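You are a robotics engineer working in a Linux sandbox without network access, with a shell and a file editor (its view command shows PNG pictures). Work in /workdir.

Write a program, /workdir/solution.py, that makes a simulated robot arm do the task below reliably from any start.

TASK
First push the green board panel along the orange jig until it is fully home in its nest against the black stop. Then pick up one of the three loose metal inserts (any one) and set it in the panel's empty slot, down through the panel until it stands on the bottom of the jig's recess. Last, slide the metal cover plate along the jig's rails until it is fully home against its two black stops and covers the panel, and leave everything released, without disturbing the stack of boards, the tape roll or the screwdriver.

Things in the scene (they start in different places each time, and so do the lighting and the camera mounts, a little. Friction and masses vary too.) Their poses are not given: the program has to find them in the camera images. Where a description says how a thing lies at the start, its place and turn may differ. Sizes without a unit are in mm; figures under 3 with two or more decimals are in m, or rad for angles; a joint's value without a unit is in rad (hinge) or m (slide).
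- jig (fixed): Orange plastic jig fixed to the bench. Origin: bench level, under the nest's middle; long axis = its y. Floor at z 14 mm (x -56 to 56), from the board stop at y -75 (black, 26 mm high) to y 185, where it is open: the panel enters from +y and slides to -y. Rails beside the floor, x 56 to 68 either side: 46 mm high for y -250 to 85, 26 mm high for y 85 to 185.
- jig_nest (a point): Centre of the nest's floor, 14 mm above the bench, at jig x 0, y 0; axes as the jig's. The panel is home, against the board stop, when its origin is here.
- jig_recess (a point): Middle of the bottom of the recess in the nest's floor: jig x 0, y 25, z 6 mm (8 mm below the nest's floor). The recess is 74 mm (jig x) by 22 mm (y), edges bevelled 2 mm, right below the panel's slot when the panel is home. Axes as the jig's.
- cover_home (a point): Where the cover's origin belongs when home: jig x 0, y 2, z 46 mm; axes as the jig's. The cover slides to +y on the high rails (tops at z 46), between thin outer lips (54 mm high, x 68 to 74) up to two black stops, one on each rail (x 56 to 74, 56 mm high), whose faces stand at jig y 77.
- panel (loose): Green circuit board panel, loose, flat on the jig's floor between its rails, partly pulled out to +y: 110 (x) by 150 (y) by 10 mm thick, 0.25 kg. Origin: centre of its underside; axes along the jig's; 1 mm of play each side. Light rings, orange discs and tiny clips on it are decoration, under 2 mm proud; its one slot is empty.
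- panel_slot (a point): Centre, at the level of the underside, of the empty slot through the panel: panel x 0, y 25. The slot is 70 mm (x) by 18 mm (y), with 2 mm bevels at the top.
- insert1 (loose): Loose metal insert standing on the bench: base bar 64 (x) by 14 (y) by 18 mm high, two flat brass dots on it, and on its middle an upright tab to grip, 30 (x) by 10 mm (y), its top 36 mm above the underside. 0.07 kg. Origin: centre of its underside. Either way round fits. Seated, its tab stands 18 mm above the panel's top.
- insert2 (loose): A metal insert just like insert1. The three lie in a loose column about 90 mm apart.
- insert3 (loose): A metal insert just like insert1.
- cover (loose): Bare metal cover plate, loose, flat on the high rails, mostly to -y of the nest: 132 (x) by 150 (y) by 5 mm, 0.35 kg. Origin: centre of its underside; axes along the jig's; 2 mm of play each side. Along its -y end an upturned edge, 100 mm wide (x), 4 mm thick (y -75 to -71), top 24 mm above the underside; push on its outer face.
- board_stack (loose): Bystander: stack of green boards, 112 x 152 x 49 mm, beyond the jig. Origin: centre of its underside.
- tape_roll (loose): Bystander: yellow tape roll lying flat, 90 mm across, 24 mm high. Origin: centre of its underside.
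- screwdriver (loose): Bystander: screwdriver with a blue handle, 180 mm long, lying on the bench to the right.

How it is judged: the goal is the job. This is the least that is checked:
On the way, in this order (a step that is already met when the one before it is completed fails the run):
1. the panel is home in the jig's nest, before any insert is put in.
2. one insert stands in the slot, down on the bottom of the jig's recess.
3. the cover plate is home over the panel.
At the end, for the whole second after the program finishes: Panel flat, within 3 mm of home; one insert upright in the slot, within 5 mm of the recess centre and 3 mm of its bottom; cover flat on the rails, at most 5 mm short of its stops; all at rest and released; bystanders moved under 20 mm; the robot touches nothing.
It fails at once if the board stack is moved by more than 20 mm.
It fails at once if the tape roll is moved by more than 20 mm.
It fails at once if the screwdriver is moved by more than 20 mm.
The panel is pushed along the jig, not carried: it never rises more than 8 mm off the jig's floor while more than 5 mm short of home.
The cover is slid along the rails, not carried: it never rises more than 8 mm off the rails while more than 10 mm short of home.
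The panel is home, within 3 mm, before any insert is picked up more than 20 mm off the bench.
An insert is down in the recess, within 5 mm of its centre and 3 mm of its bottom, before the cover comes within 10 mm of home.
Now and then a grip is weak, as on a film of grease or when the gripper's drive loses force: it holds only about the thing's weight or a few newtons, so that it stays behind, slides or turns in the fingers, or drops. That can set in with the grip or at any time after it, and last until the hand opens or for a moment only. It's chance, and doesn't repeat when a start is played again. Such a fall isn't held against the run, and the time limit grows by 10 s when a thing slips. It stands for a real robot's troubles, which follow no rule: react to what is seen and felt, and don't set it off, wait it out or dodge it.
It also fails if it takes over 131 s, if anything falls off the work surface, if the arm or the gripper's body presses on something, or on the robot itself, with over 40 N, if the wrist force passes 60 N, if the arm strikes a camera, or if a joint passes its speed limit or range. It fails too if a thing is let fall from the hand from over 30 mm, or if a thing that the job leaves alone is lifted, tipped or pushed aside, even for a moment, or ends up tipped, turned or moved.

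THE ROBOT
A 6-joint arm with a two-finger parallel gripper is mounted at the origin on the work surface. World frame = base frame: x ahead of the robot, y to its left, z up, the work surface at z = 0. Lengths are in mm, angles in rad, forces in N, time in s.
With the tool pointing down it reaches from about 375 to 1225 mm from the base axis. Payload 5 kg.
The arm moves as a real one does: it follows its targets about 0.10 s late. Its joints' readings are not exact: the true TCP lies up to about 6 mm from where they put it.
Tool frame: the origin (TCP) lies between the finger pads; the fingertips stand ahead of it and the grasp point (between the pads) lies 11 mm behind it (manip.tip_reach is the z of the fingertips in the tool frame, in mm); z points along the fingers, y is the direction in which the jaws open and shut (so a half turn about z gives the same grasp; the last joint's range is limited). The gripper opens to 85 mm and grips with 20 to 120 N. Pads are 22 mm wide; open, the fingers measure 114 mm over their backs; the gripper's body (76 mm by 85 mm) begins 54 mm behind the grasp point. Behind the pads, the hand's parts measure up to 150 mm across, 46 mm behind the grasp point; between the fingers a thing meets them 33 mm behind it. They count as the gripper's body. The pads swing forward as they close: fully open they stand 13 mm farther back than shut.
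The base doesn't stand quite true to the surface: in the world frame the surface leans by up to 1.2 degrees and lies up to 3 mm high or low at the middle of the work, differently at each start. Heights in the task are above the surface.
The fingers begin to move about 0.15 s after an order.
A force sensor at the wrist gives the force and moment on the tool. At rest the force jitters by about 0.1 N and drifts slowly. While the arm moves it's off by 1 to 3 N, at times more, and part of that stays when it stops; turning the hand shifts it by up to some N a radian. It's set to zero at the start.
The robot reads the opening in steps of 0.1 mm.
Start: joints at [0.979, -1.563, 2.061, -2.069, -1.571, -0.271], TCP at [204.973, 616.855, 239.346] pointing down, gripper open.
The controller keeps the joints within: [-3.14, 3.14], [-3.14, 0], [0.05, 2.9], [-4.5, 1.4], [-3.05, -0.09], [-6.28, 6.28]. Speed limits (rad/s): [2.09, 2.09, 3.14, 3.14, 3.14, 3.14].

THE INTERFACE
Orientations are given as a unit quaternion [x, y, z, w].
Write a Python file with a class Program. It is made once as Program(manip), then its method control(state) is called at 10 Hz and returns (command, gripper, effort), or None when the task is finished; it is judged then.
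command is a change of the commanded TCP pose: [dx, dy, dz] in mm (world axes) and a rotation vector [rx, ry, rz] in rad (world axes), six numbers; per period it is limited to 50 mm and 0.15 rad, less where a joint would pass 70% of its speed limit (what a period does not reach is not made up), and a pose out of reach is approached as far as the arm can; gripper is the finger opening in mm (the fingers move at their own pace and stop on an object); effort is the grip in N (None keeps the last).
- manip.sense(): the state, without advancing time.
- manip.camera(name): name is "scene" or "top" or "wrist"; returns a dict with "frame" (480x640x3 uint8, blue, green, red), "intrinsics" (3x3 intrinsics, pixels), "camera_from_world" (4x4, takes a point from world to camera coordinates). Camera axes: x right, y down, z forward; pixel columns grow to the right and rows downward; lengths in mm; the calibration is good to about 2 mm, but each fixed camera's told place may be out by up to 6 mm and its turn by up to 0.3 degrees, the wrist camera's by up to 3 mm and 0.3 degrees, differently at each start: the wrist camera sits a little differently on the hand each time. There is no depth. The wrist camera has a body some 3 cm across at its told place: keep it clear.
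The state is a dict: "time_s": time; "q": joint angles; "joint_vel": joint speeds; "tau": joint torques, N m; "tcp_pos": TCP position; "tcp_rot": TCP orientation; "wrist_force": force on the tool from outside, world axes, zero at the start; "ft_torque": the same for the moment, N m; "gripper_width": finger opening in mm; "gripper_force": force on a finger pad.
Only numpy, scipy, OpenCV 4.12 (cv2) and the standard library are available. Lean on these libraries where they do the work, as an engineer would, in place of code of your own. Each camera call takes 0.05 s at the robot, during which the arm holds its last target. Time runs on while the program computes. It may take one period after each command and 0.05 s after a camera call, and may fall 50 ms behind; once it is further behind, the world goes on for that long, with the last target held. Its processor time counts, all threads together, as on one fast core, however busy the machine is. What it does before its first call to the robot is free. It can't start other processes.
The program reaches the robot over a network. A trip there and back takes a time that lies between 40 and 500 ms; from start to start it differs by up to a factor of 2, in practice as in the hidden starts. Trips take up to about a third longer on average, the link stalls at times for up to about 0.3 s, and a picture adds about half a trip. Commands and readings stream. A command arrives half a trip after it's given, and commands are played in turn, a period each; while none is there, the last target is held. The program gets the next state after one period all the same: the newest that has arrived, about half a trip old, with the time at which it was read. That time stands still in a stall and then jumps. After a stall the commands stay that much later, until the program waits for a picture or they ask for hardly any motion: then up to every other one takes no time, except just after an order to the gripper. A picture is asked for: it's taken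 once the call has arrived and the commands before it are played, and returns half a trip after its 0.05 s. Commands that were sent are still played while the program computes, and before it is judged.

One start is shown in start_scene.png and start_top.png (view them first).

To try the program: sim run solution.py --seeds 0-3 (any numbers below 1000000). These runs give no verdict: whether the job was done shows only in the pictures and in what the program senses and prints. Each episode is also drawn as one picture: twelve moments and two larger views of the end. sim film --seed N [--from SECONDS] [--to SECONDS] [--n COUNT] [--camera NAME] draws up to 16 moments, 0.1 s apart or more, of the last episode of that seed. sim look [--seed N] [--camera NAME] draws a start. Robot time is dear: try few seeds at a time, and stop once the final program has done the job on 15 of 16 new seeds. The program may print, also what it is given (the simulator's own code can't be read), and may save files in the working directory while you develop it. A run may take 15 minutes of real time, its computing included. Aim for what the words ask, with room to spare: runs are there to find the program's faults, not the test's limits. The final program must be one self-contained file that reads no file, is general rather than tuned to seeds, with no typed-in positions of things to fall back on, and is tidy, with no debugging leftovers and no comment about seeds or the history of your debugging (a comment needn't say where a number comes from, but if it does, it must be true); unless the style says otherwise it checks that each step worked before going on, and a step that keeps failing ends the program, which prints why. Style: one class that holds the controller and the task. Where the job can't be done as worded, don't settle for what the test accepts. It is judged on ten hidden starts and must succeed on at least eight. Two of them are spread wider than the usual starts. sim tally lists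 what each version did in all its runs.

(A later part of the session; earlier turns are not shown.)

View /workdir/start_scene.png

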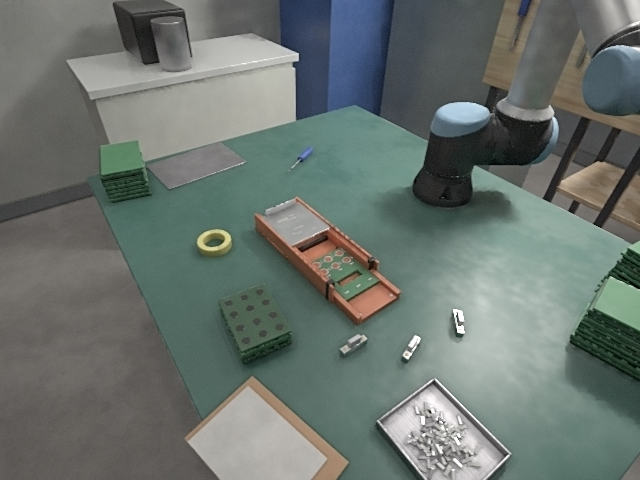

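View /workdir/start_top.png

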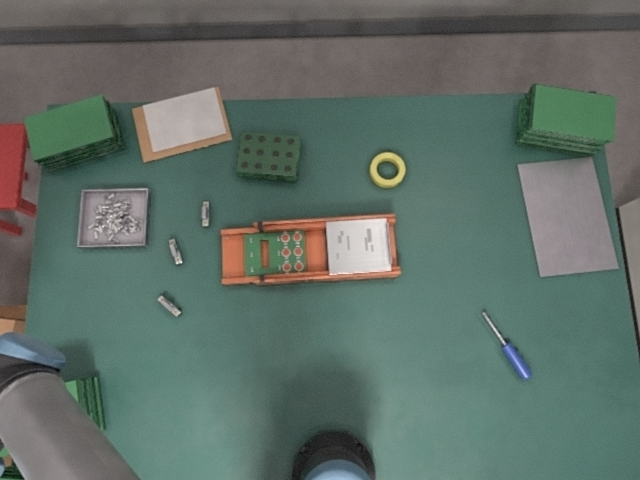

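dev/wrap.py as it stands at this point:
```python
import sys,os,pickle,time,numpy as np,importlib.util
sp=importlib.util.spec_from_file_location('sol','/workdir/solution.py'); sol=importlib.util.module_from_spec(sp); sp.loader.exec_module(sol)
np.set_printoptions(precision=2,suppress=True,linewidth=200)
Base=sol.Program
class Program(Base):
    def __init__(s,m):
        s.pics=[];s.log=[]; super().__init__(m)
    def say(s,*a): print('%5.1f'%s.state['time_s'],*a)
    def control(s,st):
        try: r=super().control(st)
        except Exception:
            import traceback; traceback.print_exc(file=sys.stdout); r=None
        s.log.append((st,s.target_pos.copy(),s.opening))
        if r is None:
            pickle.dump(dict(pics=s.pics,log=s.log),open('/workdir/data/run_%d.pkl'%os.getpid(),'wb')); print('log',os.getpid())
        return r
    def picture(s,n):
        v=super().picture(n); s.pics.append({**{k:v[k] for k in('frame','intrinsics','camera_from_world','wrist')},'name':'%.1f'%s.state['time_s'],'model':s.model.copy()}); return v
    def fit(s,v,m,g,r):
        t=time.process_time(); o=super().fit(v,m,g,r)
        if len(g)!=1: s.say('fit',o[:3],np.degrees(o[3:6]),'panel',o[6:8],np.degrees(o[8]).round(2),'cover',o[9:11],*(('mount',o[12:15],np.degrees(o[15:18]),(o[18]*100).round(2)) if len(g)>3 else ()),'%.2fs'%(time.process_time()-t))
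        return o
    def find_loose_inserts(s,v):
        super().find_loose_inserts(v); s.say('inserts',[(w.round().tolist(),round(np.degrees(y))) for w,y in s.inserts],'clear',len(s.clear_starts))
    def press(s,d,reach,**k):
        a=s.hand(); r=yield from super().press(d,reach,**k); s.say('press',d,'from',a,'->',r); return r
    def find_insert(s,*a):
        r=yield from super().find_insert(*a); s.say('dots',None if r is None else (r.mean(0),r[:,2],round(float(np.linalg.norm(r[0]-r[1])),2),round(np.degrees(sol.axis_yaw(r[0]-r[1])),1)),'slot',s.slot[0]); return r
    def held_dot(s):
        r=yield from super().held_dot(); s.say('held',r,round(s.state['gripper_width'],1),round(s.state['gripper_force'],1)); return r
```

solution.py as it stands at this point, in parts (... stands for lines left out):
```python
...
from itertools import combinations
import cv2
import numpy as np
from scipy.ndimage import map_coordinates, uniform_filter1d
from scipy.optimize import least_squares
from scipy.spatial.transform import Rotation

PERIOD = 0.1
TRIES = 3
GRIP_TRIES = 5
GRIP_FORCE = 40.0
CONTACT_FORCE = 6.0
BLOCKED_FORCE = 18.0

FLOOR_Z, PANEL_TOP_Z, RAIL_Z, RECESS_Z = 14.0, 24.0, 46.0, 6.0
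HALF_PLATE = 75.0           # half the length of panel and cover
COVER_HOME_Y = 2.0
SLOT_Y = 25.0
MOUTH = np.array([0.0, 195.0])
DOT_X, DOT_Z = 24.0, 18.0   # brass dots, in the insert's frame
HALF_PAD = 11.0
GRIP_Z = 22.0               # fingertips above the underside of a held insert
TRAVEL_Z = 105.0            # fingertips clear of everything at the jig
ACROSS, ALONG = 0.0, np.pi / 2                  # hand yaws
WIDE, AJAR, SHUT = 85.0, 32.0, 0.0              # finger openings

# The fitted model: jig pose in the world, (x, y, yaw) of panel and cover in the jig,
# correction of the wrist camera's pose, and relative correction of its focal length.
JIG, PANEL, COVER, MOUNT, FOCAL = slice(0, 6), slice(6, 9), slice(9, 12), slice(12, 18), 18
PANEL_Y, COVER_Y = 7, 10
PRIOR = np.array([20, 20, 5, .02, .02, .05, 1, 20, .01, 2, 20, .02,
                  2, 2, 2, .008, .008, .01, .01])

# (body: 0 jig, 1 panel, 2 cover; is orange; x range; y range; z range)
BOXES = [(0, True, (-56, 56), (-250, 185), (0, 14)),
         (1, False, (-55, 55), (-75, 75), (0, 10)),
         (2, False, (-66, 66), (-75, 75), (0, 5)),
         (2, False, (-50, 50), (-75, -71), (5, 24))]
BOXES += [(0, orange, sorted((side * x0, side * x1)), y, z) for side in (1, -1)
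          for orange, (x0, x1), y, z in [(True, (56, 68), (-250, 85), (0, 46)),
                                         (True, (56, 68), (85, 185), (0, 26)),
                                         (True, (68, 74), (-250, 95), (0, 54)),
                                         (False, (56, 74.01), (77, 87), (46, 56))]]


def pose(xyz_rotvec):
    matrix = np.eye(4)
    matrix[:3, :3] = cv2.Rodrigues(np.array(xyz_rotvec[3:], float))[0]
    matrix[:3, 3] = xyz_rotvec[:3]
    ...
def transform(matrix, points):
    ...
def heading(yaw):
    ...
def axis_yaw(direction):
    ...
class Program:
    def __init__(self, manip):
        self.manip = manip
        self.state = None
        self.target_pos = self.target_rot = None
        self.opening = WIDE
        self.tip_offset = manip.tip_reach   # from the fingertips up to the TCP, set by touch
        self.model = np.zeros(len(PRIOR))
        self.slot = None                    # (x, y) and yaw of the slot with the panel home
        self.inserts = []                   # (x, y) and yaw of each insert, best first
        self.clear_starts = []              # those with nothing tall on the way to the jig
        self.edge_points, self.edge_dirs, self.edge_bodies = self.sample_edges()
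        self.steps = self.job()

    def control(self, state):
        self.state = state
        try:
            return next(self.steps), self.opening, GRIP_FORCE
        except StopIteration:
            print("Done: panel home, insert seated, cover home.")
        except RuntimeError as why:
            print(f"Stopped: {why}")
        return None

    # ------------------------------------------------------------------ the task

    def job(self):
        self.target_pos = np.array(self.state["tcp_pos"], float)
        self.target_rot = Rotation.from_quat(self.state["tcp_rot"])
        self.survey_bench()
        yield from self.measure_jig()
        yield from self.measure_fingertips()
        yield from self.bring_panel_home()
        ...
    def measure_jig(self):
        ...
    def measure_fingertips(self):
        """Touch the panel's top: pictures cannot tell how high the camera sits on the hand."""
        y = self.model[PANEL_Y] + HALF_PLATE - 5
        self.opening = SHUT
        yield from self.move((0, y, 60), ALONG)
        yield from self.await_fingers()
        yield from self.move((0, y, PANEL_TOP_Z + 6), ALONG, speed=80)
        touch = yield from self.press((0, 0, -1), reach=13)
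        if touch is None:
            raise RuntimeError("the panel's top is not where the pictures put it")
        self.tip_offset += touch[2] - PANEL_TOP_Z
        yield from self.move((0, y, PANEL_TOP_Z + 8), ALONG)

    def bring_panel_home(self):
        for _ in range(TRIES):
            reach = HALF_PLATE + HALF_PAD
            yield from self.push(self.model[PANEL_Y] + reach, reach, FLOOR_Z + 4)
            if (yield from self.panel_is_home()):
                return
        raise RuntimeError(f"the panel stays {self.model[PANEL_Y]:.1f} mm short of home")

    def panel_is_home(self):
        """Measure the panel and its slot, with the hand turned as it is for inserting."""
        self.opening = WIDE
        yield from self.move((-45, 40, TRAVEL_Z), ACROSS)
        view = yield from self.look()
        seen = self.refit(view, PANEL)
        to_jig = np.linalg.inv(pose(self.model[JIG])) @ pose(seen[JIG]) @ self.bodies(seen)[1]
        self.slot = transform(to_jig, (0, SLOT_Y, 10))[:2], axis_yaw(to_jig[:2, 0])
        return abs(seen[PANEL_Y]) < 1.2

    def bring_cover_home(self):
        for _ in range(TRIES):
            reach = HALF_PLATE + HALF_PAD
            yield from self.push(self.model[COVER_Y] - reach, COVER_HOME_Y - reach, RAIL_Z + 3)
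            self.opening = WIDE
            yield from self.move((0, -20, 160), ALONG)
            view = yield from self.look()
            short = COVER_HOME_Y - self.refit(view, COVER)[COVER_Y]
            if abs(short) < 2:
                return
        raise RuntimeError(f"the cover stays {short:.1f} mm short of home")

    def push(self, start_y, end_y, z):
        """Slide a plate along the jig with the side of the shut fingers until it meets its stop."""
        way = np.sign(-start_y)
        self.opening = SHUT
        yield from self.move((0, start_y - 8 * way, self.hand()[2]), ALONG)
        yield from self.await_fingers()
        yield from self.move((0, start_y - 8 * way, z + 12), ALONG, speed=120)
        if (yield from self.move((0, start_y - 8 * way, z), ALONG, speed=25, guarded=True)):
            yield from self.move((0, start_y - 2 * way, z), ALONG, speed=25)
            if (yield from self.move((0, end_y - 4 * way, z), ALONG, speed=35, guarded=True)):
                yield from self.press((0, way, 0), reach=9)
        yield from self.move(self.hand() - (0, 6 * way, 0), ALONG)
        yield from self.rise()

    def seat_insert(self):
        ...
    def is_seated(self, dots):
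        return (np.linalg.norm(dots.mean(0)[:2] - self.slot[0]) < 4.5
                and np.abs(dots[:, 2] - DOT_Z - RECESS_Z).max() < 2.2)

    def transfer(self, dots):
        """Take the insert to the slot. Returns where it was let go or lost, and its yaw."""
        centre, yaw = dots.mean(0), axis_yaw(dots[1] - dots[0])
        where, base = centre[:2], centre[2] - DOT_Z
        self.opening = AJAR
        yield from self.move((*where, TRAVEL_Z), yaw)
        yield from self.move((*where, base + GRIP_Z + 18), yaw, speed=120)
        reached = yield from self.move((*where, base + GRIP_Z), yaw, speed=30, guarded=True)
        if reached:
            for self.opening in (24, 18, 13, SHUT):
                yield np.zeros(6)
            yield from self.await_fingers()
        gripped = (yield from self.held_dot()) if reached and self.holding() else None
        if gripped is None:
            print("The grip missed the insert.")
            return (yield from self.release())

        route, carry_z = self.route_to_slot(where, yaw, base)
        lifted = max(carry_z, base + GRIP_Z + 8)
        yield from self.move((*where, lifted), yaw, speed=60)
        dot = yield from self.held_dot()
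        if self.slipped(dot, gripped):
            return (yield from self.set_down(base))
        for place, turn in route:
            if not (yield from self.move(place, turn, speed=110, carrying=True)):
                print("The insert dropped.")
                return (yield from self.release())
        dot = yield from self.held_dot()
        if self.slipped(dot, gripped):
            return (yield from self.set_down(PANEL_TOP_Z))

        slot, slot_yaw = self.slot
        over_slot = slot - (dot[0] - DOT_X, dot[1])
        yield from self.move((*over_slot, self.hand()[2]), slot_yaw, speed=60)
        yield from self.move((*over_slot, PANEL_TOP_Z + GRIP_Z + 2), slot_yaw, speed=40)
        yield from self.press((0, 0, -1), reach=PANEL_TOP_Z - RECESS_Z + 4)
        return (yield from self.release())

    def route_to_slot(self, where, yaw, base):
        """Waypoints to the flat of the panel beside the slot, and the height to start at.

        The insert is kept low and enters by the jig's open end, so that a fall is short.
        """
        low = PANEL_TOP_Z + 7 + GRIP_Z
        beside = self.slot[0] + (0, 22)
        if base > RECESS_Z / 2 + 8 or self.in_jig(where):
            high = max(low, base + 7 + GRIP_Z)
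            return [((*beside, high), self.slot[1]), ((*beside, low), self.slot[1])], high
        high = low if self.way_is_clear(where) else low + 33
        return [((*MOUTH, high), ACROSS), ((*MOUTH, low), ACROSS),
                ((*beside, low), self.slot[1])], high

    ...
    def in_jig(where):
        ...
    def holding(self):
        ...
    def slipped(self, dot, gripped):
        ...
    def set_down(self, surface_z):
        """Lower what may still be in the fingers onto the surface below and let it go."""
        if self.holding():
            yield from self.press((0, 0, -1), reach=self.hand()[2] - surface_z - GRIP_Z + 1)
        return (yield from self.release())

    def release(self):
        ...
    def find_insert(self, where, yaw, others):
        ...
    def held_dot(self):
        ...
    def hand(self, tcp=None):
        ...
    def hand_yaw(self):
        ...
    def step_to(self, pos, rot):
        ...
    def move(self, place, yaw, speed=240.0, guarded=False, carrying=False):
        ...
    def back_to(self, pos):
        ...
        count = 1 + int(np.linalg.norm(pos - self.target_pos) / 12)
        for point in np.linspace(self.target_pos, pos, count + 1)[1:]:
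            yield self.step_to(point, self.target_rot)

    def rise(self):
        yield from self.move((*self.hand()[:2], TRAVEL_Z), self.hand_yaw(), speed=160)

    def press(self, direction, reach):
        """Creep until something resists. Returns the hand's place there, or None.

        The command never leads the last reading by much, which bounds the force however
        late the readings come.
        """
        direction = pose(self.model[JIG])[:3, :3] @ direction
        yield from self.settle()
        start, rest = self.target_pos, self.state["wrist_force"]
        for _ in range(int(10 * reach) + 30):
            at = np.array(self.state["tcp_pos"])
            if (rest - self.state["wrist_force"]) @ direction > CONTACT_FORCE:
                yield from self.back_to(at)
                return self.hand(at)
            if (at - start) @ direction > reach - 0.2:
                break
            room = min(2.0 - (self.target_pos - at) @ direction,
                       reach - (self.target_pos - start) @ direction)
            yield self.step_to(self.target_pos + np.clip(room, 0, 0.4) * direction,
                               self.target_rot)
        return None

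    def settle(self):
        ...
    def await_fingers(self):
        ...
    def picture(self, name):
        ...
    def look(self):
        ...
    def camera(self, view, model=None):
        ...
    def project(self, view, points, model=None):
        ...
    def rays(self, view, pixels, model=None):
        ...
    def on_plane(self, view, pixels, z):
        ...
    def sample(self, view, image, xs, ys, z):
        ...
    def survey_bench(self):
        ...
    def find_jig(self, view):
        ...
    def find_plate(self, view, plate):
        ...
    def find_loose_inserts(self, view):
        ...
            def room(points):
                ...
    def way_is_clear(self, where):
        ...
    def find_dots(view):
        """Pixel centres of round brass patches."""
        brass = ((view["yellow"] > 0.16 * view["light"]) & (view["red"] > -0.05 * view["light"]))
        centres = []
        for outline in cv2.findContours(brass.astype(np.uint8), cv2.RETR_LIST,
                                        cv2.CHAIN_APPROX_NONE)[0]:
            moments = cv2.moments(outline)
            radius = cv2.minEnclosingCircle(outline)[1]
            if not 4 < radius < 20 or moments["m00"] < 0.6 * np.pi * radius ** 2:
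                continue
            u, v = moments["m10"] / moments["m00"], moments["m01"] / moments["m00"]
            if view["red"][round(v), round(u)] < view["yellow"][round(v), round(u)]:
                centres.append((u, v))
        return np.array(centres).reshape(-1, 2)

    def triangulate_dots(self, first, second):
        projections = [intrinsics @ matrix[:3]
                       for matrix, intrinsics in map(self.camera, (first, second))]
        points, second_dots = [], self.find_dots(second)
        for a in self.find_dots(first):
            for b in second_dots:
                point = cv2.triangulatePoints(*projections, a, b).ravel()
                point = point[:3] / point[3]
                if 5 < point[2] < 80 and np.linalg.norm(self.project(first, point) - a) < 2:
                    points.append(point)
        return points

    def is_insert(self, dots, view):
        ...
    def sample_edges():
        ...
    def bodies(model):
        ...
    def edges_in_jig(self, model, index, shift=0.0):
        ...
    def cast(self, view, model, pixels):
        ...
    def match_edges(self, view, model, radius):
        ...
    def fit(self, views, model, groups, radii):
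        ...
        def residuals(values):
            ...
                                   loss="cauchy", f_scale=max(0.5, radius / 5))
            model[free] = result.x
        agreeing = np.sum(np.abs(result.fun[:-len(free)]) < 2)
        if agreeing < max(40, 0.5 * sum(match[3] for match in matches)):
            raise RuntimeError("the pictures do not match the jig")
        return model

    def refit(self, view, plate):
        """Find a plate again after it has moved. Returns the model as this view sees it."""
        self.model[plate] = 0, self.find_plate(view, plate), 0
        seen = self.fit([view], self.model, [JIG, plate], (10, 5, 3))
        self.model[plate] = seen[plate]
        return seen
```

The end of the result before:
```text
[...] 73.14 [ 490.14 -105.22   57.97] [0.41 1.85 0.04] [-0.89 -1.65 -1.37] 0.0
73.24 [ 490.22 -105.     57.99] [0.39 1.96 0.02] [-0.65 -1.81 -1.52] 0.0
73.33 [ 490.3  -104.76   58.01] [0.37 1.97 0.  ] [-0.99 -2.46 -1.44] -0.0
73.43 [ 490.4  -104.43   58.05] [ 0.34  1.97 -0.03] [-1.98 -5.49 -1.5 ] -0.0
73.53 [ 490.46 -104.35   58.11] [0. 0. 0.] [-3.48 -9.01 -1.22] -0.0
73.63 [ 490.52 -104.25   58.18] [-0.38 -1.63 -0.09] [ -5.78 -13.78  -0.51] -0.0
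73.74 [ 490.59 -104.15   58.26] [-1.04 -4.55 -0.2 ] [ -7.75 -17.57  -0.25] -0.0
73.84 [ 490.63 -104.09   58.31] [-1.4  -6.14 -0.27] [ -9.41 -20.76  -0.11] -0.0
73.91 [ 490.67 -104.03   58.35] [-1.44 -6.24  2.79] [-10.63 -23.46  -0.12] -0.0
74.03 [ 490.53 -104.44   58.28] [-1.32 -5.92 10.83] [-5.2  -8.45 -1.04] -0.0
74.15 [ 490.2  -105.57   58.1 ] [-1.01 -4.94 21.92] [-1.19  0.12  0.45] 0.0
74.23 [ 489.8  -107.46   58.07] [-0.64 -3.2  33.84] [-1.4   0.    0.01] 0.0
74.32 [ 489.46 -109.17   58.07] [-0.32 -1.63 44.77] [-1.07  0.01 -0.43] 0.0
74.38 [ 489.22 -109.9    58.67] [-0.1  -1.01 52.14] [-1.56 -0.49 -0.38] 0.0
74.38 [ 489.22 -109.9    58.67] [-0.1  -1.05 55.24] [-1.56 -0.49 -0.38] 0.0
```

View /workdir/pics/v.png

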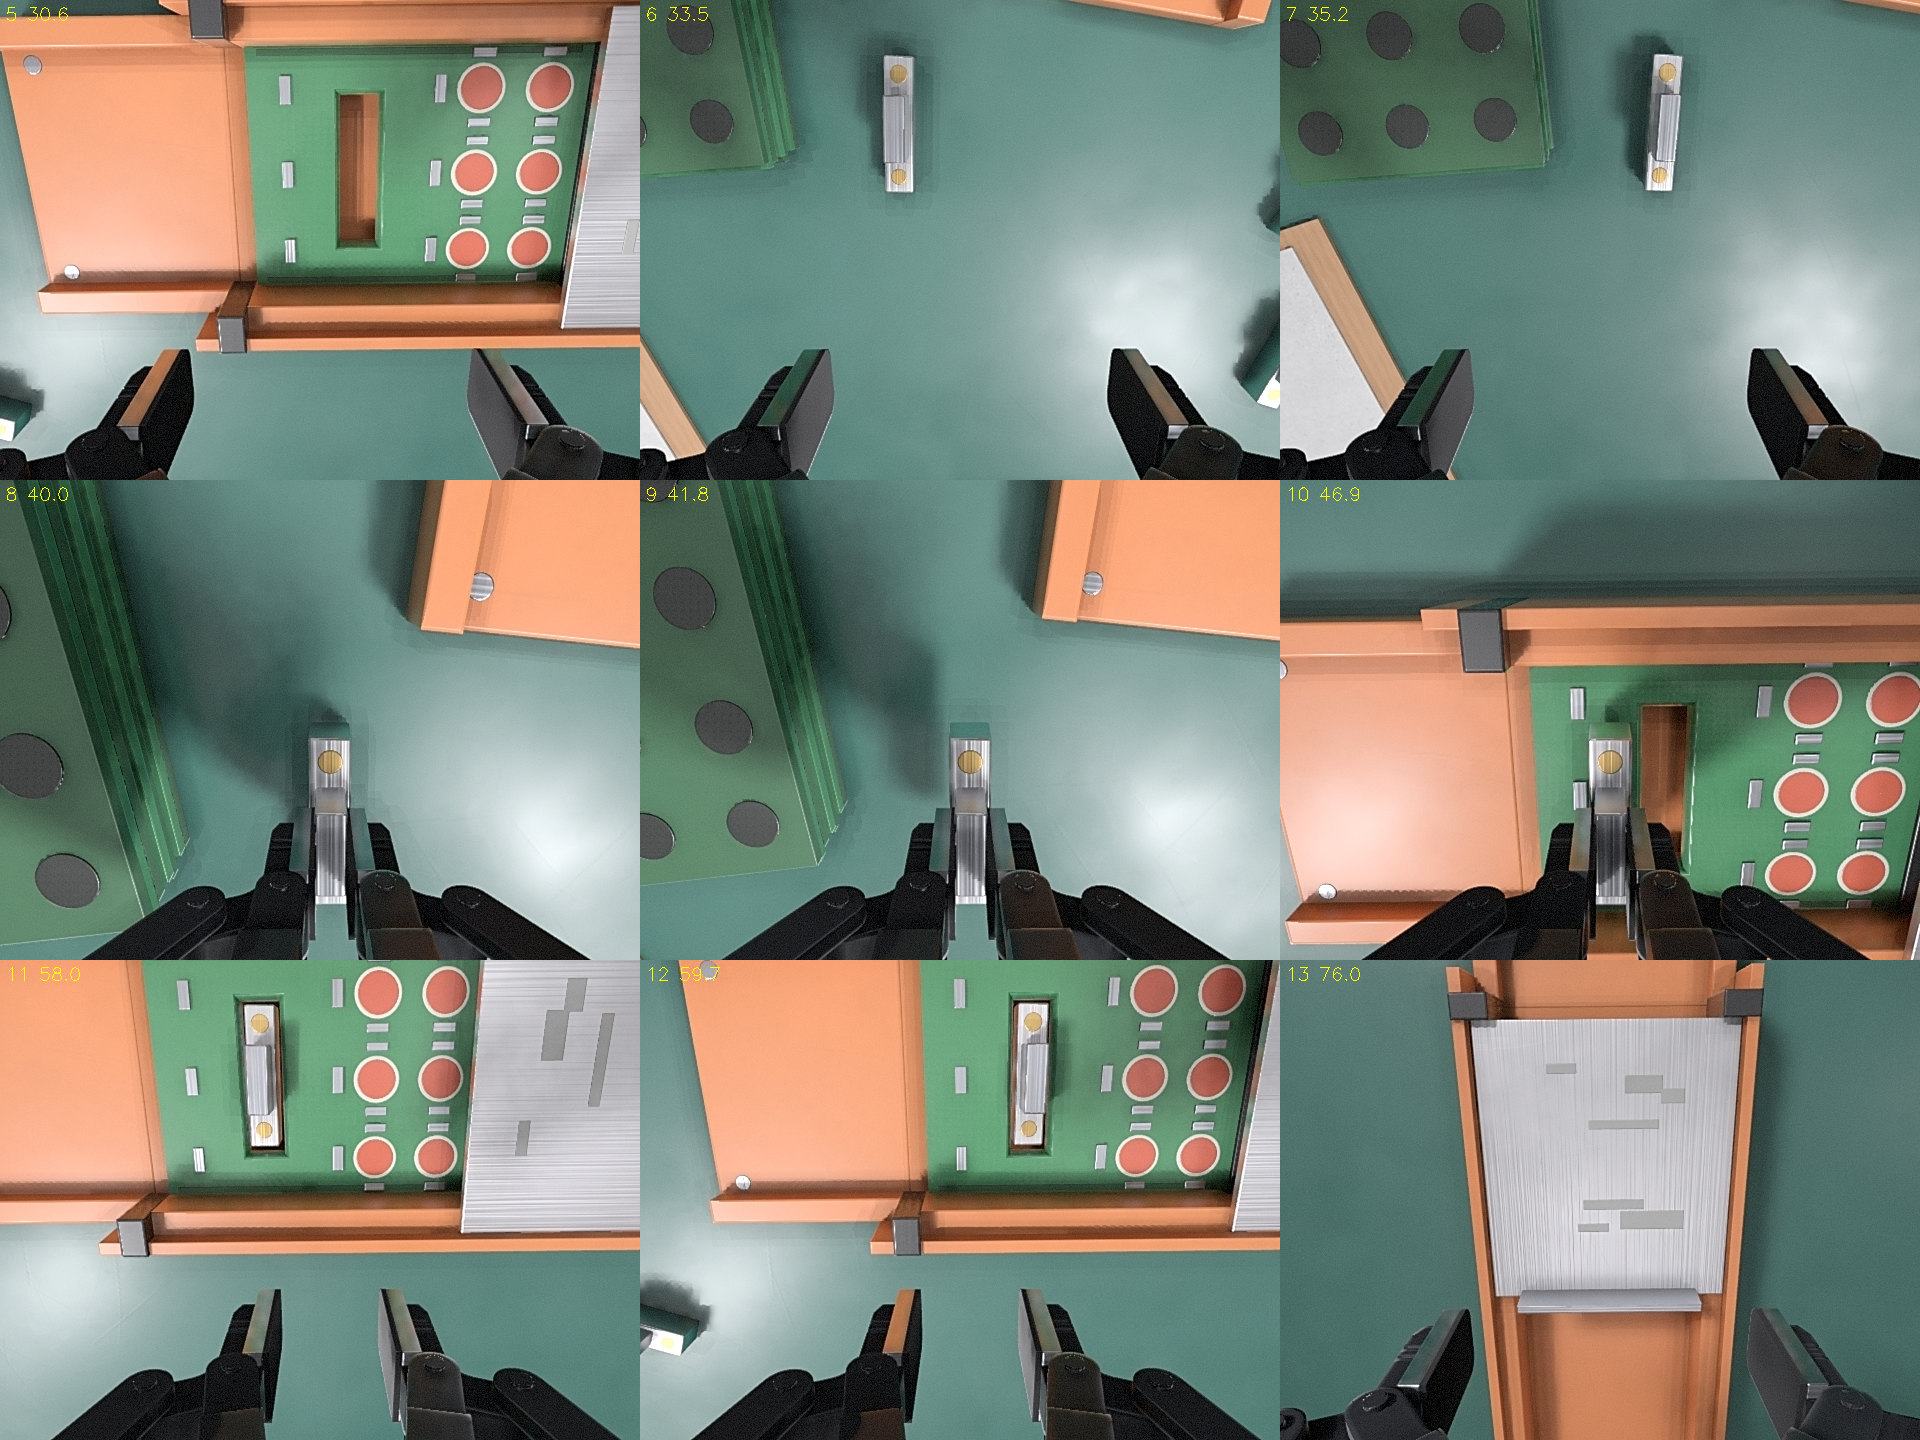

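```bash
cd /workdir; cat > dev/v3.py <<'E'
import sys,pickle,cv2,numpy as np
sys.path.insert(0,'/workdir/dev'); import wrap
class M:
    tip_reach=8.
    def camera(s,n): return s.v
m=M(); p=wrap.Program(m); p.state={'time_s':0}
o=[]
for r in (5359,5360):
  V=pickle.load(open('data/run_%d.pkl'%r,'rb'))['pics']; p.model=V[5]['model']
  for i,z in ((4,56),(5,56),(4,54)):
    m.v=V[i]; v=p.picture('wrist'); xs=np.arange(45,85,.1); ys=np.arange(65,105,.1)
    im=np.dstack([np.nan_to_num(p.sample(v,v['frame'][...,c].astype(float),-xs,ys,z)) for c in range(3)]).astype(np.uint8)
    for y in (77,87,95): im[int((y-65)*10),::4]=(255,255,0)
    for x in (56,68,74): im[::4,int((x-45)*10)]=(255,255,0)
    o.append(im)
V=pickle.load(open('data/run_5359.pkl','rb'))['pics']
m.v=V[12]; v=p.picture('wrist'); print(v['frame'][368:384:2,40:66:2].reshape(-1,3).min(0),(v['yellow']/v['light'])[360:390,40:70].max())
for i in (6,8,11):
    m.v=V[i]; v=p.picture('wrist')
    for u,w in p.find_dots(v).astype(int): print(i,v['frame'][w,u],(v['yellow']/v['light'])[w,u-14:u+15:2])
cv2.imwrite('pics/v.png',np.vstack([np.hstack(o[:3]),np.hstack(o[3:])]))
E
python3 dev/v3.py
```

View /workdir/pics/v.png

```text
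[53 58 27] 0.0842992
6 [191 255 255] [0.02 0.   0.   0.04 0.13 0.21 0.24 0.25 0.24 0.24]
6 [106 165 197] [ 0.02 -0.01 -0.    0.06  0.2   0.28  0.32  0.31  0.31  0.31  0.26  0.13  0.03 -0.   -0.  ]
6 [100 151 179] [-0.   -0.01  0.03  0.16  0.28  0.31  0.32  0.32  0.32  0.32  0.28  0.17  0.05 -0.   -0.  ]
8 [103 154 182] [0.   0.09 0.23 0.3  0.34 0.3  0.32 0.31 0.34 0.31 0.32 0.32 0.28 0.18 0.06]
11 [156 222 255] [ 0.05  0.    0.    0.06  0.19  0.28  0.29  0.3   0.31  0.31  0.25  0.16  0.03 -0.01  0.01]
11 [121 183 218] [ 0.01 -0.01  0.04  0.15  0.26  0.3   0.31  0.31  0.31  0.31  0.28  0.21  0.07  0.01  0.02]
```

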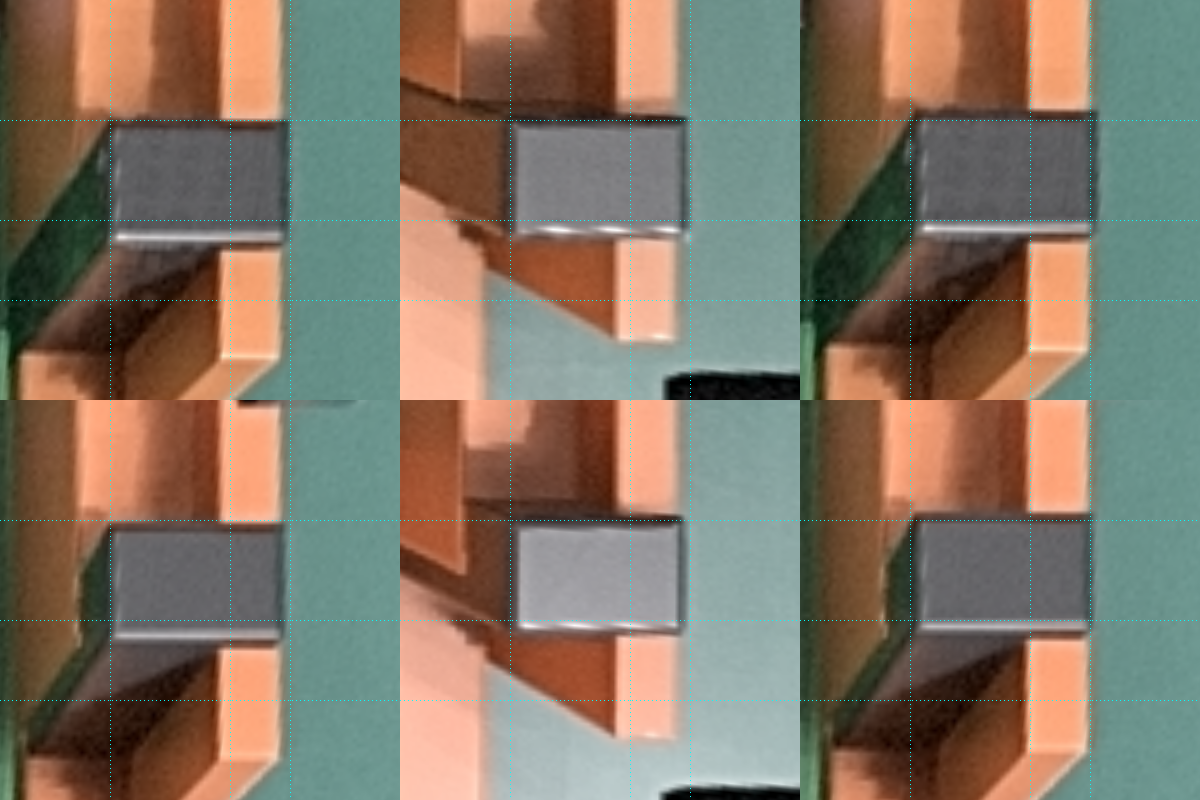

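```bash
cd /workdir; python3 - <<'E'
s=open('solution.py').read()
def rep(a,b):
    global s
    assert s.count(a)==1,(s.count(a),a); s=s.replace(a,b)
rep("(56, 68), (-250, 85), (0, 46)","(56, 68), (-250, 77), (0, 46)")
rep("(56, 68), (85, 185), (0, 26)","(56, 68), (77, 185), (0, 26)")
rep("(-250, 95)","(-250, 100)")
rep("(77, 87), (46, 56)","(77, 89), (26, 56)")
rep("GRIP_FORCE = 40.0","GRIP_FORCE = 25.0")
rep("CONTACT_FORCE = 6.0","CONTACT_FORCE = 5.0")
rep("""PANEL_TOP_Z + 6), ALONG, speed=80)
        touch = yield from self.press((0, 0, -1), reach=13)""","""PANEL_TOP_Z + 6), ALONG, speed=80)
        touch = yield from self.press(DOWN, reach=12, lead=0.9)""")
rep("self.press((0, way, 0), reach=9)","self.press((0, way, 0), reach=8, lead=1.5)")
rep("end_y - 4 * way","end_y - 3 * way")
rep("""        yield from self.move((*over_slot, PANEL_TOP_Z + GRIP_Z + 2), slot_yaw, speed=40)
        yield from self.press((0, 0, -1), reach=PANEL_TOP_Z - RECESS_Z + 4)
        return (yield from self.release())
""","""        yield from self.move((*over_slot, PANEL_TOP_Z + GRIP_Z + 1.5), slot_yaw, speed=40)
        return (yield from self.set_down(RECESS_Z))
""")
rep('''        if self.holding():
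            yield from self.press((0, 0, -1), reach=self.hand()[2] - surface_z - GRIP_Z + 1)
''','''        if self.holding():
            gap = self.hand()[2] - GRIP_Z - surface_z
            if (yield from self.press(DOWN, reach=gap - 1.5, lead=1.5)) is None:
                yield from self.press(DOWN, reach=3.5, lead=0.8)
''')
rep("def press(self, direction, reach):","def press(self, direction, reach, lead):")
rep("The command never leads the last reading by much, which bounds the force however\n        late the readings come.","The command runs at most `lead` ahead of the last reading, which bounds the force\n        however late the readings come.")
rep("int(10 * reach) + 30","int(15 * reach / lead) + 20")
rep("min(2.0 - (self","min(lead - (self")
rep("np.clip(room, 0, 0.4)","np.clip(room, 0, lead / 4)")
rep("WIDE, AJAR, SHUT","DOWN = (0, 0, -1)\nWIDE, AJAR, SHUT")
a=s.index("            if (yield from self.panel_is_home()):"); b=s.index("    def push(")
s=s[:a]+'''            self.opening = WIDE
            yield from self.move((-45, 40, TRAVEL_Z), ACROSS)
            self.refit((yield from self.look()), PANEL)
            if self.panel_is_home():
                return
        raise RuntimeError(f"the panel stays {self.model[PANEL_Y]:.1f} mm short of home")

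    def panel_is_home(self):
        return abs(self.model[PANEL_Y]) < 1.3

    def slot(self):
        """The slot's (x, y) and yaw."""
        panel = self.bodies(self.model)[1]
        return transform(panel, (0, SLOT_Y, 0))[:2], axis_yaw(panel[:2, 0])

    def bring_cover_home(self):
        for _ in range(TRIES):
            reach = HALF_PLATE + HALF_PAD
            yield from self.push(self.model[COVER_Y] - reach, COVER_HOME_Y - reach, RAIL_Z + 3)
            self.opening = WIDE
            yield from self.move((0, -20, 160), ALONG)
            self.refit((yield from self.look()), COVER)
            short = COVER_HOME_Y - self.model[COVER_Y]
            if abs(short) < 2:
                return
        raise RuntimeError(f"the cover stays {short:.1f} mm short of home")

'''+s[b:]
s=s.replace("self.slot[","self.slot()[").replace("slot, slot_yaw = self.slot\n","slot, slot_yaw = self.slot()\n")
rep("        self.slot = None                    # (x, y) and yaw of the slot with the panel home\n","")
a=s.index("    def refit(")
s=s[:a]+'''    def refit(self, view, plate):
        """Find panel or cover again after it has moved."""
        self.model[plate] = 0, self.find_plate(view, plate), 0
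        self.model = self.fit([view], self.model, [plate], (10, 5, 3))
'''
a=s.index('        brass = (('); b=s.index("    def triangulate_dots")
s=s[:a]+'''        centres = []
        for level in (0.16, 0.08):      # glare pales a dot
            brass = (view["yellow"] > level * view["light"]) & (view["red"] > -0.05 * view["light"])
            for outline in cv2.findContours(brass.astype(np.uint8), cv2.RETR_LIST,
                                            cv2.CHAIN_APPROX_NONE)[0]:
                moments = cv2.moments(outline)
                radius = cv2.minEnclosingCircle(outline)[1]
                if not 4 < radius < 20 or moments["m00"] < 0.6 * np.pi * radius ** 2:
                    continue
                centre = np.array([moments["m10"], moments["m01"]]) / moments["m00"]
                pixel = round(centre[1]), round(centre[0])
                if (view["red"][pixel] < view["yellow"][pixel] and brass[pixel]
                        and all(np.linalg.norm(centre - known) > radius for known in centres)):
                    centres.append(centre)
        return np.array(centres).reshape(-1, 2)

'''+s[b:]
open('solution.py','w').write(s)
w=open('dev/wrap.py').read()
w=w.replace("s.slot[0]","s.slot()[0]").replace("if len(g)!=1: s.say","if g!=[sol.JIG]: s.say")
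w=w.replace("s.say('press',d,'from',a,'->',r); return r","s.say('press from',a,'->',r); return r")
w=w.replace("import sys","import sys",1).replace("s.say('fit',o[:3],np.degrees(o[3:6]),","s.say('fit',*((o[:3],np.degrees(o[3:6])) if len(g)>1 else ()),")
open('dev/wrap.py','w').write(w)
E
sim run dev/wrap.py --seeds 2-7
```

```text
seed 2: ran (85.37 s, 0.54 s of it while the program computed)
  peaks (forces smoothed over 0.04 s; joint_speed as a share of its limit): {'wrist_N': 19.04, 'joint_speed': 0.51}
  printed:
      0.0 fit [555.5   33.66   8.18] [  0.44   0.12 -10.27] panel [-0.19 65.86] 1.2 cover [  -4.63 -150.74] 0.15s
      0.0 inserts [([-19.0, 246.0], 15), ([-281.0, 281.0], 77), ([-52.0, 292.0], 50)] clear 1
     14.1 fit [547.27  36.96  -2.67] [ 0.96 -0.41 -9.88] panel [-0.16 66.14] 0.12 cover [  -0.08 -153.91] mount [-1.    1.39  0.45] [ 0.02  0.5  -0.38] 0.29 0.51s
     21.0 press from [  0.   136.14  30.  ] -> [  0.22 136.17  26.3 ]
     29.6 press from [ 0. 89. 18.] -> [-0.07 85.52 18.04]
     33.5 fit panel [ 0.31 -0.26] -0.08 cover [  -0.08 -153.91] 0.06s
     37.8 dots (array([-18.1 , 247.98,  17.94]), array([17.89, 17.99]), 47.9, np.float64(14.0)) slot [ 0.34 24.74]
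     43.0 held [23.82 -0.71] 9.2 27.5
     45.1 held [23.72 -0.73] 9.2 27.3
     49.2 held [23.7  -0.72] 9.2 27.3
     59.3 press from [ 0.65 25.46 47.5 ] -> None
     60.9 press from [ 0.65 25.46 29.5 ] -> [ 0.88 25.46 28.28]
     66.0 dots (array([ 1.02, 25.34, 24.14]), array([24.06, 24.21]), 47.92, np.float64(-0.7)) slot [ 0.34 24.74]
     80.9 press from [  0. -87.  49.] -> [  0.1  -83.43  49.08]
     83.3 fit panel [ 0.31 -0.26] -0.08 cover [0.27 2.11] 0.07s
    Done: panel home, insert seated, cover home.
    log 7675
seed 3: ran (84.2 s, 0.65 s of it while the program computed)
  peaks (forces smoothed over 0.04 s; joint_speed as a share of its limit): {'wrist_N': 19.77, 'joint_speed': 0.47}
  printed:
      0.0 fit [546.89 -10.65   3.38] [ 0.19 -0.97  2.27] panel [-0.32 50.49] 0.57 cover [  -4.29 -131.84] 0.15s
      0.0 inserts [([101.0, 273.0], 44), ([-14.0, 410.0], -10), ([-174.0, 244.0], 85)] clear 3
     13.9 fit [543.81  -3.19  -3.07] [ 0.53 -1.14  2.49] panel [ 0.2  51.47] -0.01 cover [   0.73 -132.35] mount [-0.6  -1.08 -0.27] [-0.05  0.24 -0.57] 0.18 0.65s
     21.5 press from [  0.   121.47  30.  ] -> [  0.17 121.46  24.7 ]
     29.1 press from [ 0. 89. 18.] -> [-0.08 85.74 17.97]
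     32.8 fit panel [ 0.7 -0.1] -0.04 cover [   0.73 -132.35] 0.06s
     37.3 dots (array([104.27, 274.7 ,  17.53]), array([17.29, 17.77]), 47.94, np.float64(44.7)) slot [ 0.72 24.9 ]
     42.2 held [23.76 -0.61] 9.2 27.6
     44.2 held [23.69 -0.52] 9.2 27.4
     49.4 held [23.68 -0.56] 9.2 27.4
     59.0 press from [ 1.04 25.46 47.5 ] -> None
     60.8 press from [ 1.04 25.46 29.5 ] -> [ 1.22 25.4  28.07]
     65.6 dots (array([ 1.5 , 25.3 , 24.33]), array([24.42, 24.23]), 47.85, np.float64(-0.6)) slot [ 0.72 24.9 ]
     79.7 press from [  0. -87.  49.] -> [  0.1  -83.27  49.12]
     82.1 fit panel [ 0.7 -0.1] -0.04 cover [0.29 2.12] 0.07s
    Done: panel home, insert seated, cover home.
    log 7676
seed 4: ran (84.44 s, 0.57 s of it while the program computed)
  peaks (forces smoothed over 0.04 s; joint_speed as a share of its limit): {'wrist_N': 15.0, 'joint_speed': 0.48}
  printed:
      0.0 fit [616.81  35.11   4.76] [ -1.     1.34 -11.18] panel [-0.6  47.76] 0.96 cover [  -3.24 -125.83] 0.14s
      0.0 inserts [([-225.0, 196.0], -86)] clear 1
     12.9 fit [620.39  40.24  -2.95] [ -0.03   0.59 -10.2 ] panel [-0.26 48.8 ] 0.15 cover [   0.55 -126.48] mount [-1.34 -1.17 -0.2 ] [-0.05  0.4  -0.71] 0.41 0.53s
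     16.8 press from [  0.  118.8  30. ] -> [  0.12 118.83  28.82]
     23.6 press from [ 0. 89. 18.] -> [-0.07 85.6  18.05]
     27.3 fit panel [ 0.42 -0.12] 0.01 cover [   0.55 -126.48] 0.07s
     31.6 dots (array([-223.85,  201.07,   17.14]), array([17.03, 17.25]), 47.98, np.float64(-85.9)) slot [ 0.42 24.88]
     36.1 held [23.85 -0.7 ] 9.6 19.0
     37.8 held None 0.0 0.0
    The insert slipped in the fingers.
     42.1 dots (array([-223.48,  201.12,   16.88]), array([16.47, 17.29]), 48.14, np.float64(-86.5)) slot [ 0.42 24.88]
     46.6 held [23.75 -0.64] 9.2 28.2
     48.3 held [23.85 -0.77] 9.2 28.0
     54.4 held [23.74 -0.72] 9.2 28.0
     61.9 press from [ 0.68 25.59 47.5 ] -> None
     63.5 press from [ 0.68 25.59 29.5 ] -> [ 0.81 25.6  27.76]
     67.6 dots (array([ 1.14, 25.53, 24.13]), array([24.04, 24.23]), 48.01, np.float64(-0.5)) slot [ 0.42 24.88]
     80.4 press from [  0. -87.  49.] -> [  0.06 -83.37  49.01]
     82.6 fit panel [ 0.42 -0.12] 0.01 cover [0.44 2.28] 0.08s
    Done: panel home, insert seated, cover home.
    log 7679
seed 5: ran (76.64 s, 0.59 s of it while the program computed)
  peaks (forces smoothed over 0.04 s; joint_speed as a share of its limit): {'wrist_N': 15.43, 'joint_speed': 0.45}
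  printed:
      0.0 fit [633.47 -68.84   3.19] [ 0.22  1.36 -5.93] panel [-0.59 47.79] 0.98 cover [  -3.8  -158.61] 0.12s
      0.0 inserts [([-28.0, 279.0], 89), ([-189.0, 265.0], -42)] clear 1
     13.5 fit [635.81 -64.24  -4.85] [ 1.1  -0.13 -5.  ] panel [-0.11 49.05] 0.01 cover [  -3.77 -164.23] mount [-0.31 -3.03 -0.41] [-0.01  0.36 -0.4 ] 0.16 0.60s
     18.6 press from [ -0.   119.05  30.  ] -> [  0.17 119.04  26.69]
     25.5 press from [-0. 89. 18.] -> [-0.06 85.77 18.  ]
     29.1 fit panel [ 0.33 -0.16] -0.04 cover [  -3.77 -164.23] 0.05s
     33.5 dots (array([-25.85, 284.4 ,  17.45]), array([17.5 , 17.39]), 47.92, np.float64(86.6)) slot [ 0.35 24.84]
     38.2 held [23.68 -0.72] 9.2 27.8
     39.8 held [23.7  -0.58] 9.2 27.6
     44.7 held [23.64 -0.72] 9.2 27.6
     52.3 press from [ 0.7  25.56 47.5 ] -> None
     53.9 press from [ 0.7  25.56 29.5 ] -> [ 0.91 25.5  27.85]
     58.3 dots (array([ 1.04, 25.38, 23.87]), array([23.79, 23.94]), 48.0, np.float64(-0.7)) slot [ 0.35 24.84]
     72.7 press from [ -0. -87.  49.] -> [  0.06 -83.36  49.05]
     74.8 fit panel [ 0.33 -0.16] -0.04 cover [0.32 2.21] 0.07s
    Done: panel home, insert seated, cover home.
    log 7677
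seed 6: ran (1.94 s)
  peaks (forces smoothed over 0.04 s; joint_speed as a share of its limit): {'wrist_N': 0.06, 'joint_speed': 0.0}
  printed:
    Stopped: the jig is not in the top picture
    log 10282
seed 7: ran (80.6 s, 0.64 s of it while the program computed)
  peaks (forces smoothed over 0.04 s; joint_speed as a share of its limit): {'wrist_N': 16.99, 'joint_speed': 0.5}
  printed:
      0.0 fit [552.61  83.07   5.67] [ 1.16 -0.94 -6.49] panel [-0.59 73.31] 0.47 cover [  -4.13 -128.7 ] 0.14s
      0.0 inserts [([46.0, 245.0], 46), ([-171.0, 168.0], 89)] clear 1
     13.5 fit [550.8   89.04   0.38] [ 1.25 -0.43 -6.54] panel [ 0.25 73.52] -0.04 cover [   0.85 -129.6 ] mount [-2.22 -0.29  0.1 ] [-0.04  0.48 -0.7 ] 0.58 0.58s
     19.9 press from [  0.   143.52  30.  ] -> [  0.27 143.56  26.01]
     28.8 press from [ 0. 89. 18.] -> [-0.06 85.53 18.05]
     32.5 fit panel [ 0.65 -0.17] -0.08 cover [   0.85 -129.6 ] 0.07s
     36.4 dots (array([ 50.92, 248.99,  17.73]), array([17.75, 17.72]), 47.88, np.float64(49.0)) slot [ 0.68 24.83]
     41.2 held [23.95 -0.62] 9.2 27.7
     43.0 held [23.88 -0.51] 9.2 27.5
     47.5 held [23.91 -0.55] 9.2 27.5
     56.8 press from [ 0.78 25.39 47.5 ] -> None
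     58.2 press from [ 0.78 25.39 29.5 ] -> [ 1.   25.39 28.38]
     63.0 dots (array([ 1.27, 25.38, 24.53]), array([24.27, 24.78]), 47.94, np.float64(-0.7)) slot [ 0.68 24.83]
     76.2 press from [  0. -87.  49.] -> [  0.04 -83.35  49.03]
     78.6 fit panel [ 0.65 -0.17] -0.08 cover [0.17 2.14] 0.08s
    Done: panel home, insert seated, cover home.
    log 10329
seed 2 drawn, picture: /workdir/pics/film_14_2.png
seed 3 drawn, picture: /workdir/pics/film_14_3.png
seed 4 drawn, picture: /workdir/pics/film_14_4.png
seed 5 drawn, picture: /workdir/pics/film_14_5.png
seed 7 drawn, picture: /workdir/pics/film_14_7.png
6 run
```

```bash
cd /workdir; cat > dev/v4.py <<'E'
import sys,pickle,cv2,numpy as np
sys.path.insert(0,'/workdir/dev'); import wrap
class M:
    tip_reach=8.
    def camera(s,n): return s.v
m=M(); p=wrap.Program(m); p.state={'time_s':0}
o=[]
for r in sys.argv[1:]:
    m.v=pickle.load(open('data/run_%s.pkl'%r,'rb'))['pics'][0]; v=p.picture('top')
    a=cv2.cvtColor(np.clip(100+300*v['red']/v['light'],0,255).astype(np.uint8),8); a[v['red']>.25*v['light'],2]=255; a[v['red']>.25*v['light'],0]=0
    b=cv2.cvtColor(np.clip(8*cv2.morphologyEx(v['red'],cv2.MORPH_TOPHAT,np.ones((17,17))),0,255).astype(np.uint8),8)
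    o.append(np.hstack([v['frame'],a,b])[40:400])
cv2.imwrite('pics/v.png',np.vstack(o))
E
python3 dev/v4.py 10282 7679 7677 10329
```

View /workdir/pics/v.png

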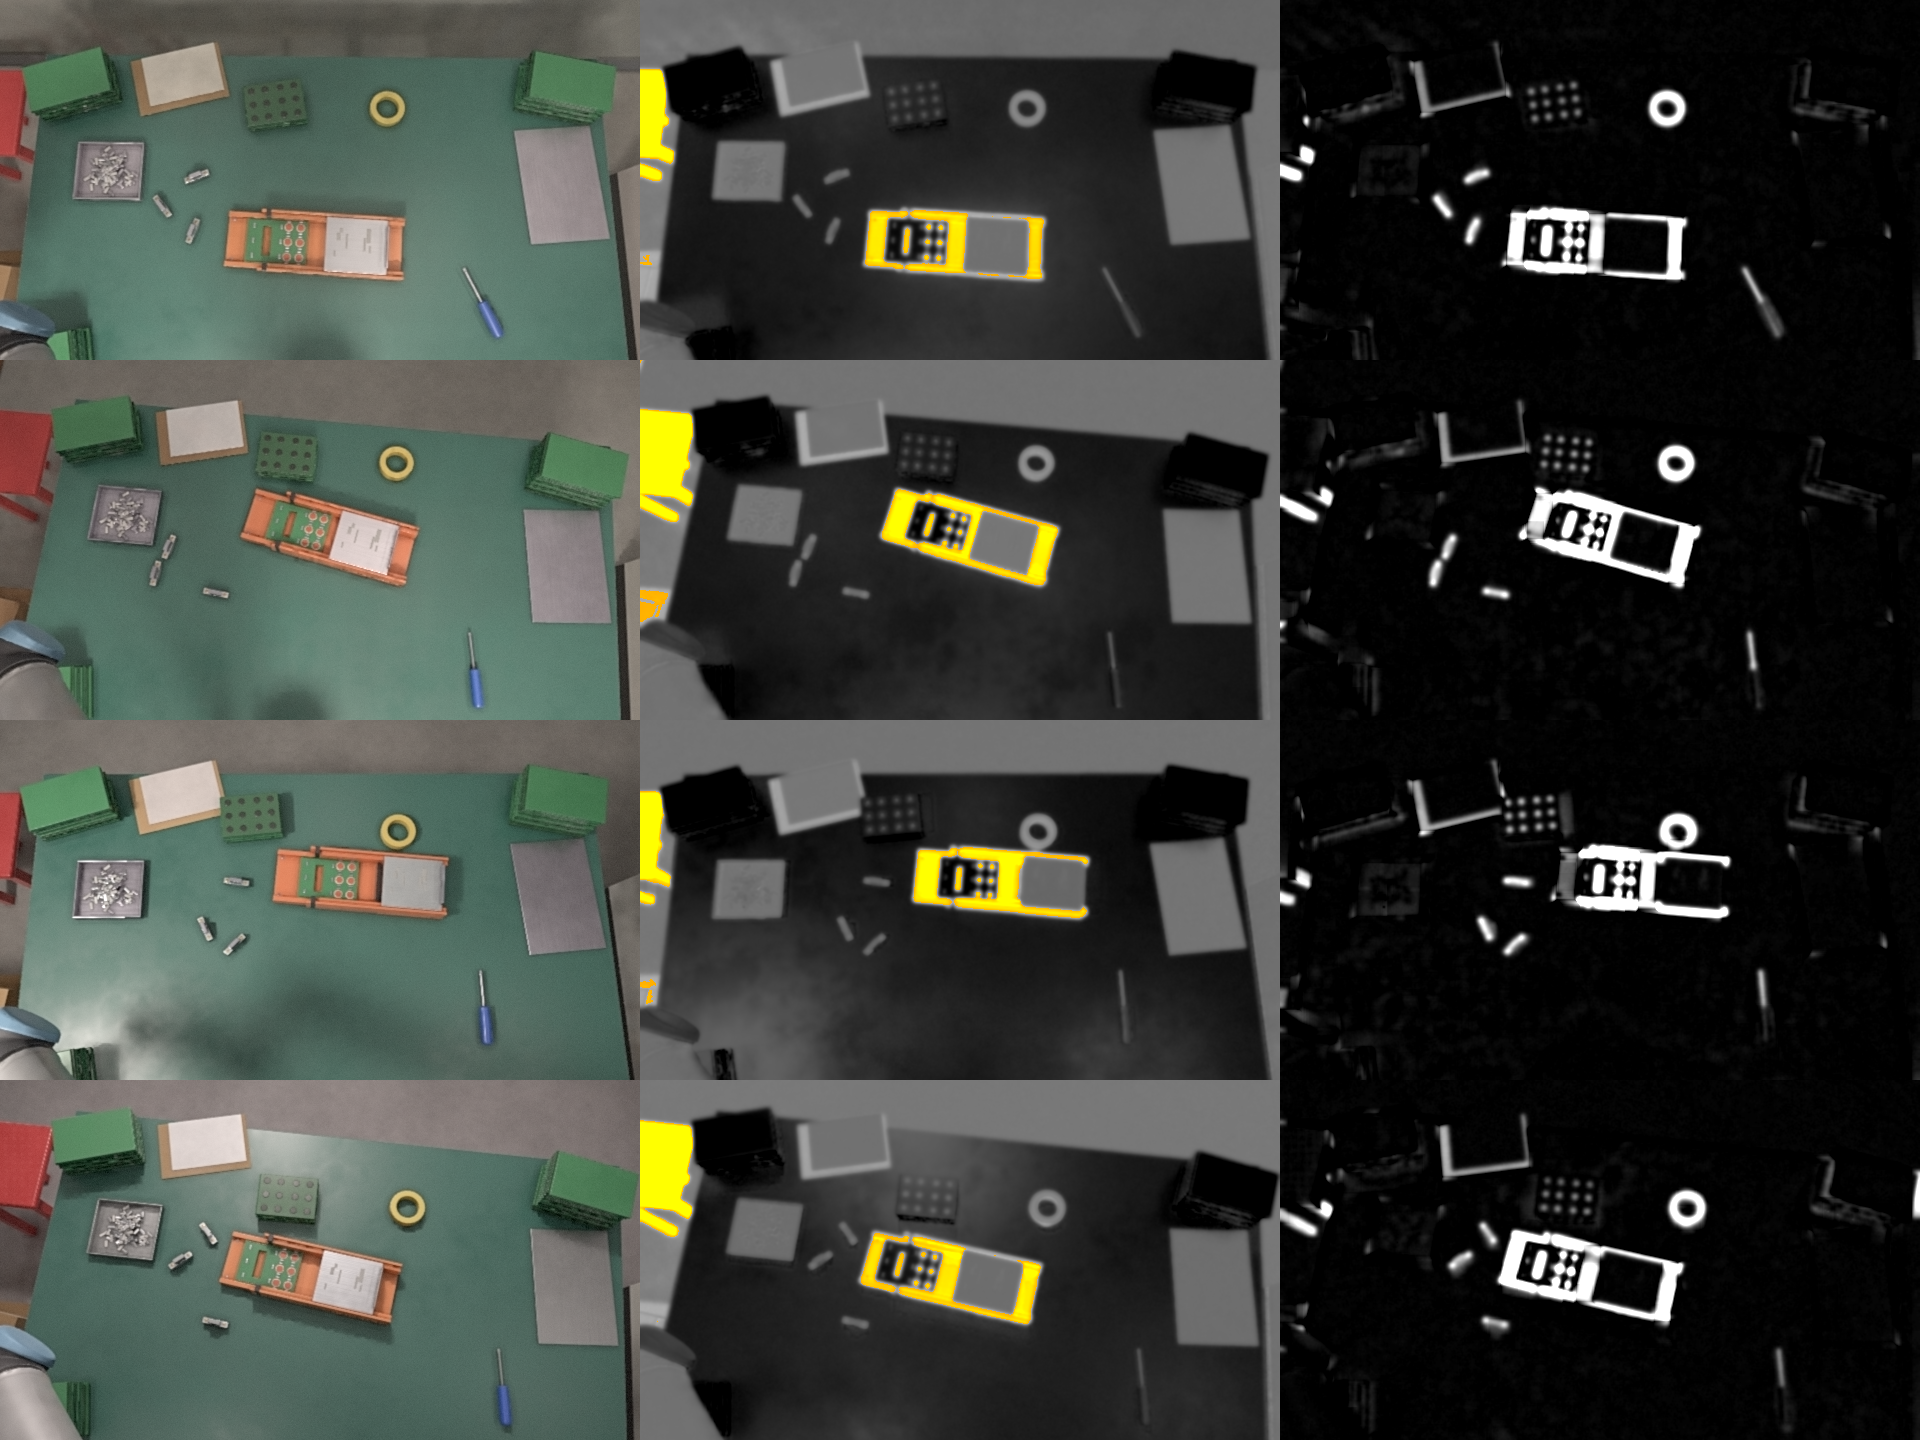

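```bash
cd /workdir; python3 - <<'E'
import pickle,numpy as np
np.set_printoptions(precision=1,suppress=True)
for st,c,w in pickle.load(open('data/run_7679.pkl','rb'))['log']:
    if 34.5<st['time_s']<38: print('%.2f'%st['time_s'],st['tcp_pos'][2].round(1),w,round(st['gripper_width'],1),round(st['gripper_force'],1),st['wrist_force'])
E
mkdir -p looks; for s in $(seq 100 147); do f=$(sim look --seed $s --camera top | awk '{print $2}'); mv $f looks/$s.png; done; ls looks | wc -l
```

```text
34.51 50.8 32.0 32.0 0.0 [6.7 5.4 0. ]
34.59 50.1 32.0 32.0 0.0 [6.9 5.3 0.4]
34.73 48.0 32.0 32.0 0.0 [6.3 5.5 0.1]
34.82 46.0 32.0 32.0 0.0 [ 6.1  6.2 -0.8]
34.90 43.9 32.0 32.0 0.0 [ 6.2  5.1 -0.1]
35.02 40.6 32.0 32.0 0.0 [6.8 5.6 0.1]
35.10 38.6 24 32.0 0.0 [6.9 5.6 0.2]
35.21 36.2 18 32.0 0.0 [6.6 5.3 0.1]
35.30 34.5 13 32.0 0.0 [ 6.7  5.3 -0.1]
35.41 33.4 0.0 32.0 0.0 [ 6.2  5.4 -0.2]
35.49 33.1 0.0 32.0 0.0 [ 6.6  5.8 -0.2]
35.60 33.0 0.0 24.3 0.0 [ 6.7  5.4 -0.3]
35.72 33.0 0.0 18.0 0.0 [ 6.6  5.5 -0.1]
35.81 33.0 0.0 13.1 0.0 [ 6.5  5.4 -0.4]
35.88 33.1 0.0 9.2 28.1 [ 6.8  5.6 -0.3]
36.02 33.1 0.0 9.2 28.3 [6.6 5.5 0.7]
36.10 33.1 0.0 9.6 19.0 [ 6.3  5.9 -0.7]
36.62 33.0 0.0 9.9 2.6 [ 6.6  5.5 -0.3]
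36.73 33.0 0.0 9.9 2.6 [ 6.5  5.6 -0.3]
36.83 33.2 0.0 9.9 2.6 [ 6.6  5.8 -0.6]
36.92 34.1 0.0 9.9 2.5 [ 6.7  5.6 -0.9]
37.03 36.5 0.0 9.9 2.3 [ 7.   6.  -1.1]
37.12 40.4 0.0 9.9 1.9 [ 6.7  4.7 -1.4]
37.17 42.5 0.0 9.9 1.7 [ 6.5  5.4 -0.9]
37.27 48.2 0.0 7.9 0.0 [ 5.7  5.8 -0.1]
37.27 48.2 0.0 7.9 0.0 [ 5.7  5.8 -0.1]
37.52 61.4 0.0 0.0 0.0 [6.5 5.5 0.5]
37.62 63.4 0.0 0.0 0.0 [ 7.   5.8 -0.2]
37.68 63.8 0.0 0.0 0.0 [ 6.7  5.9 -0.4]
37.83 64.8 32.0 0.0 0.0 [ 6.8  5.6 -0.4]
48
```

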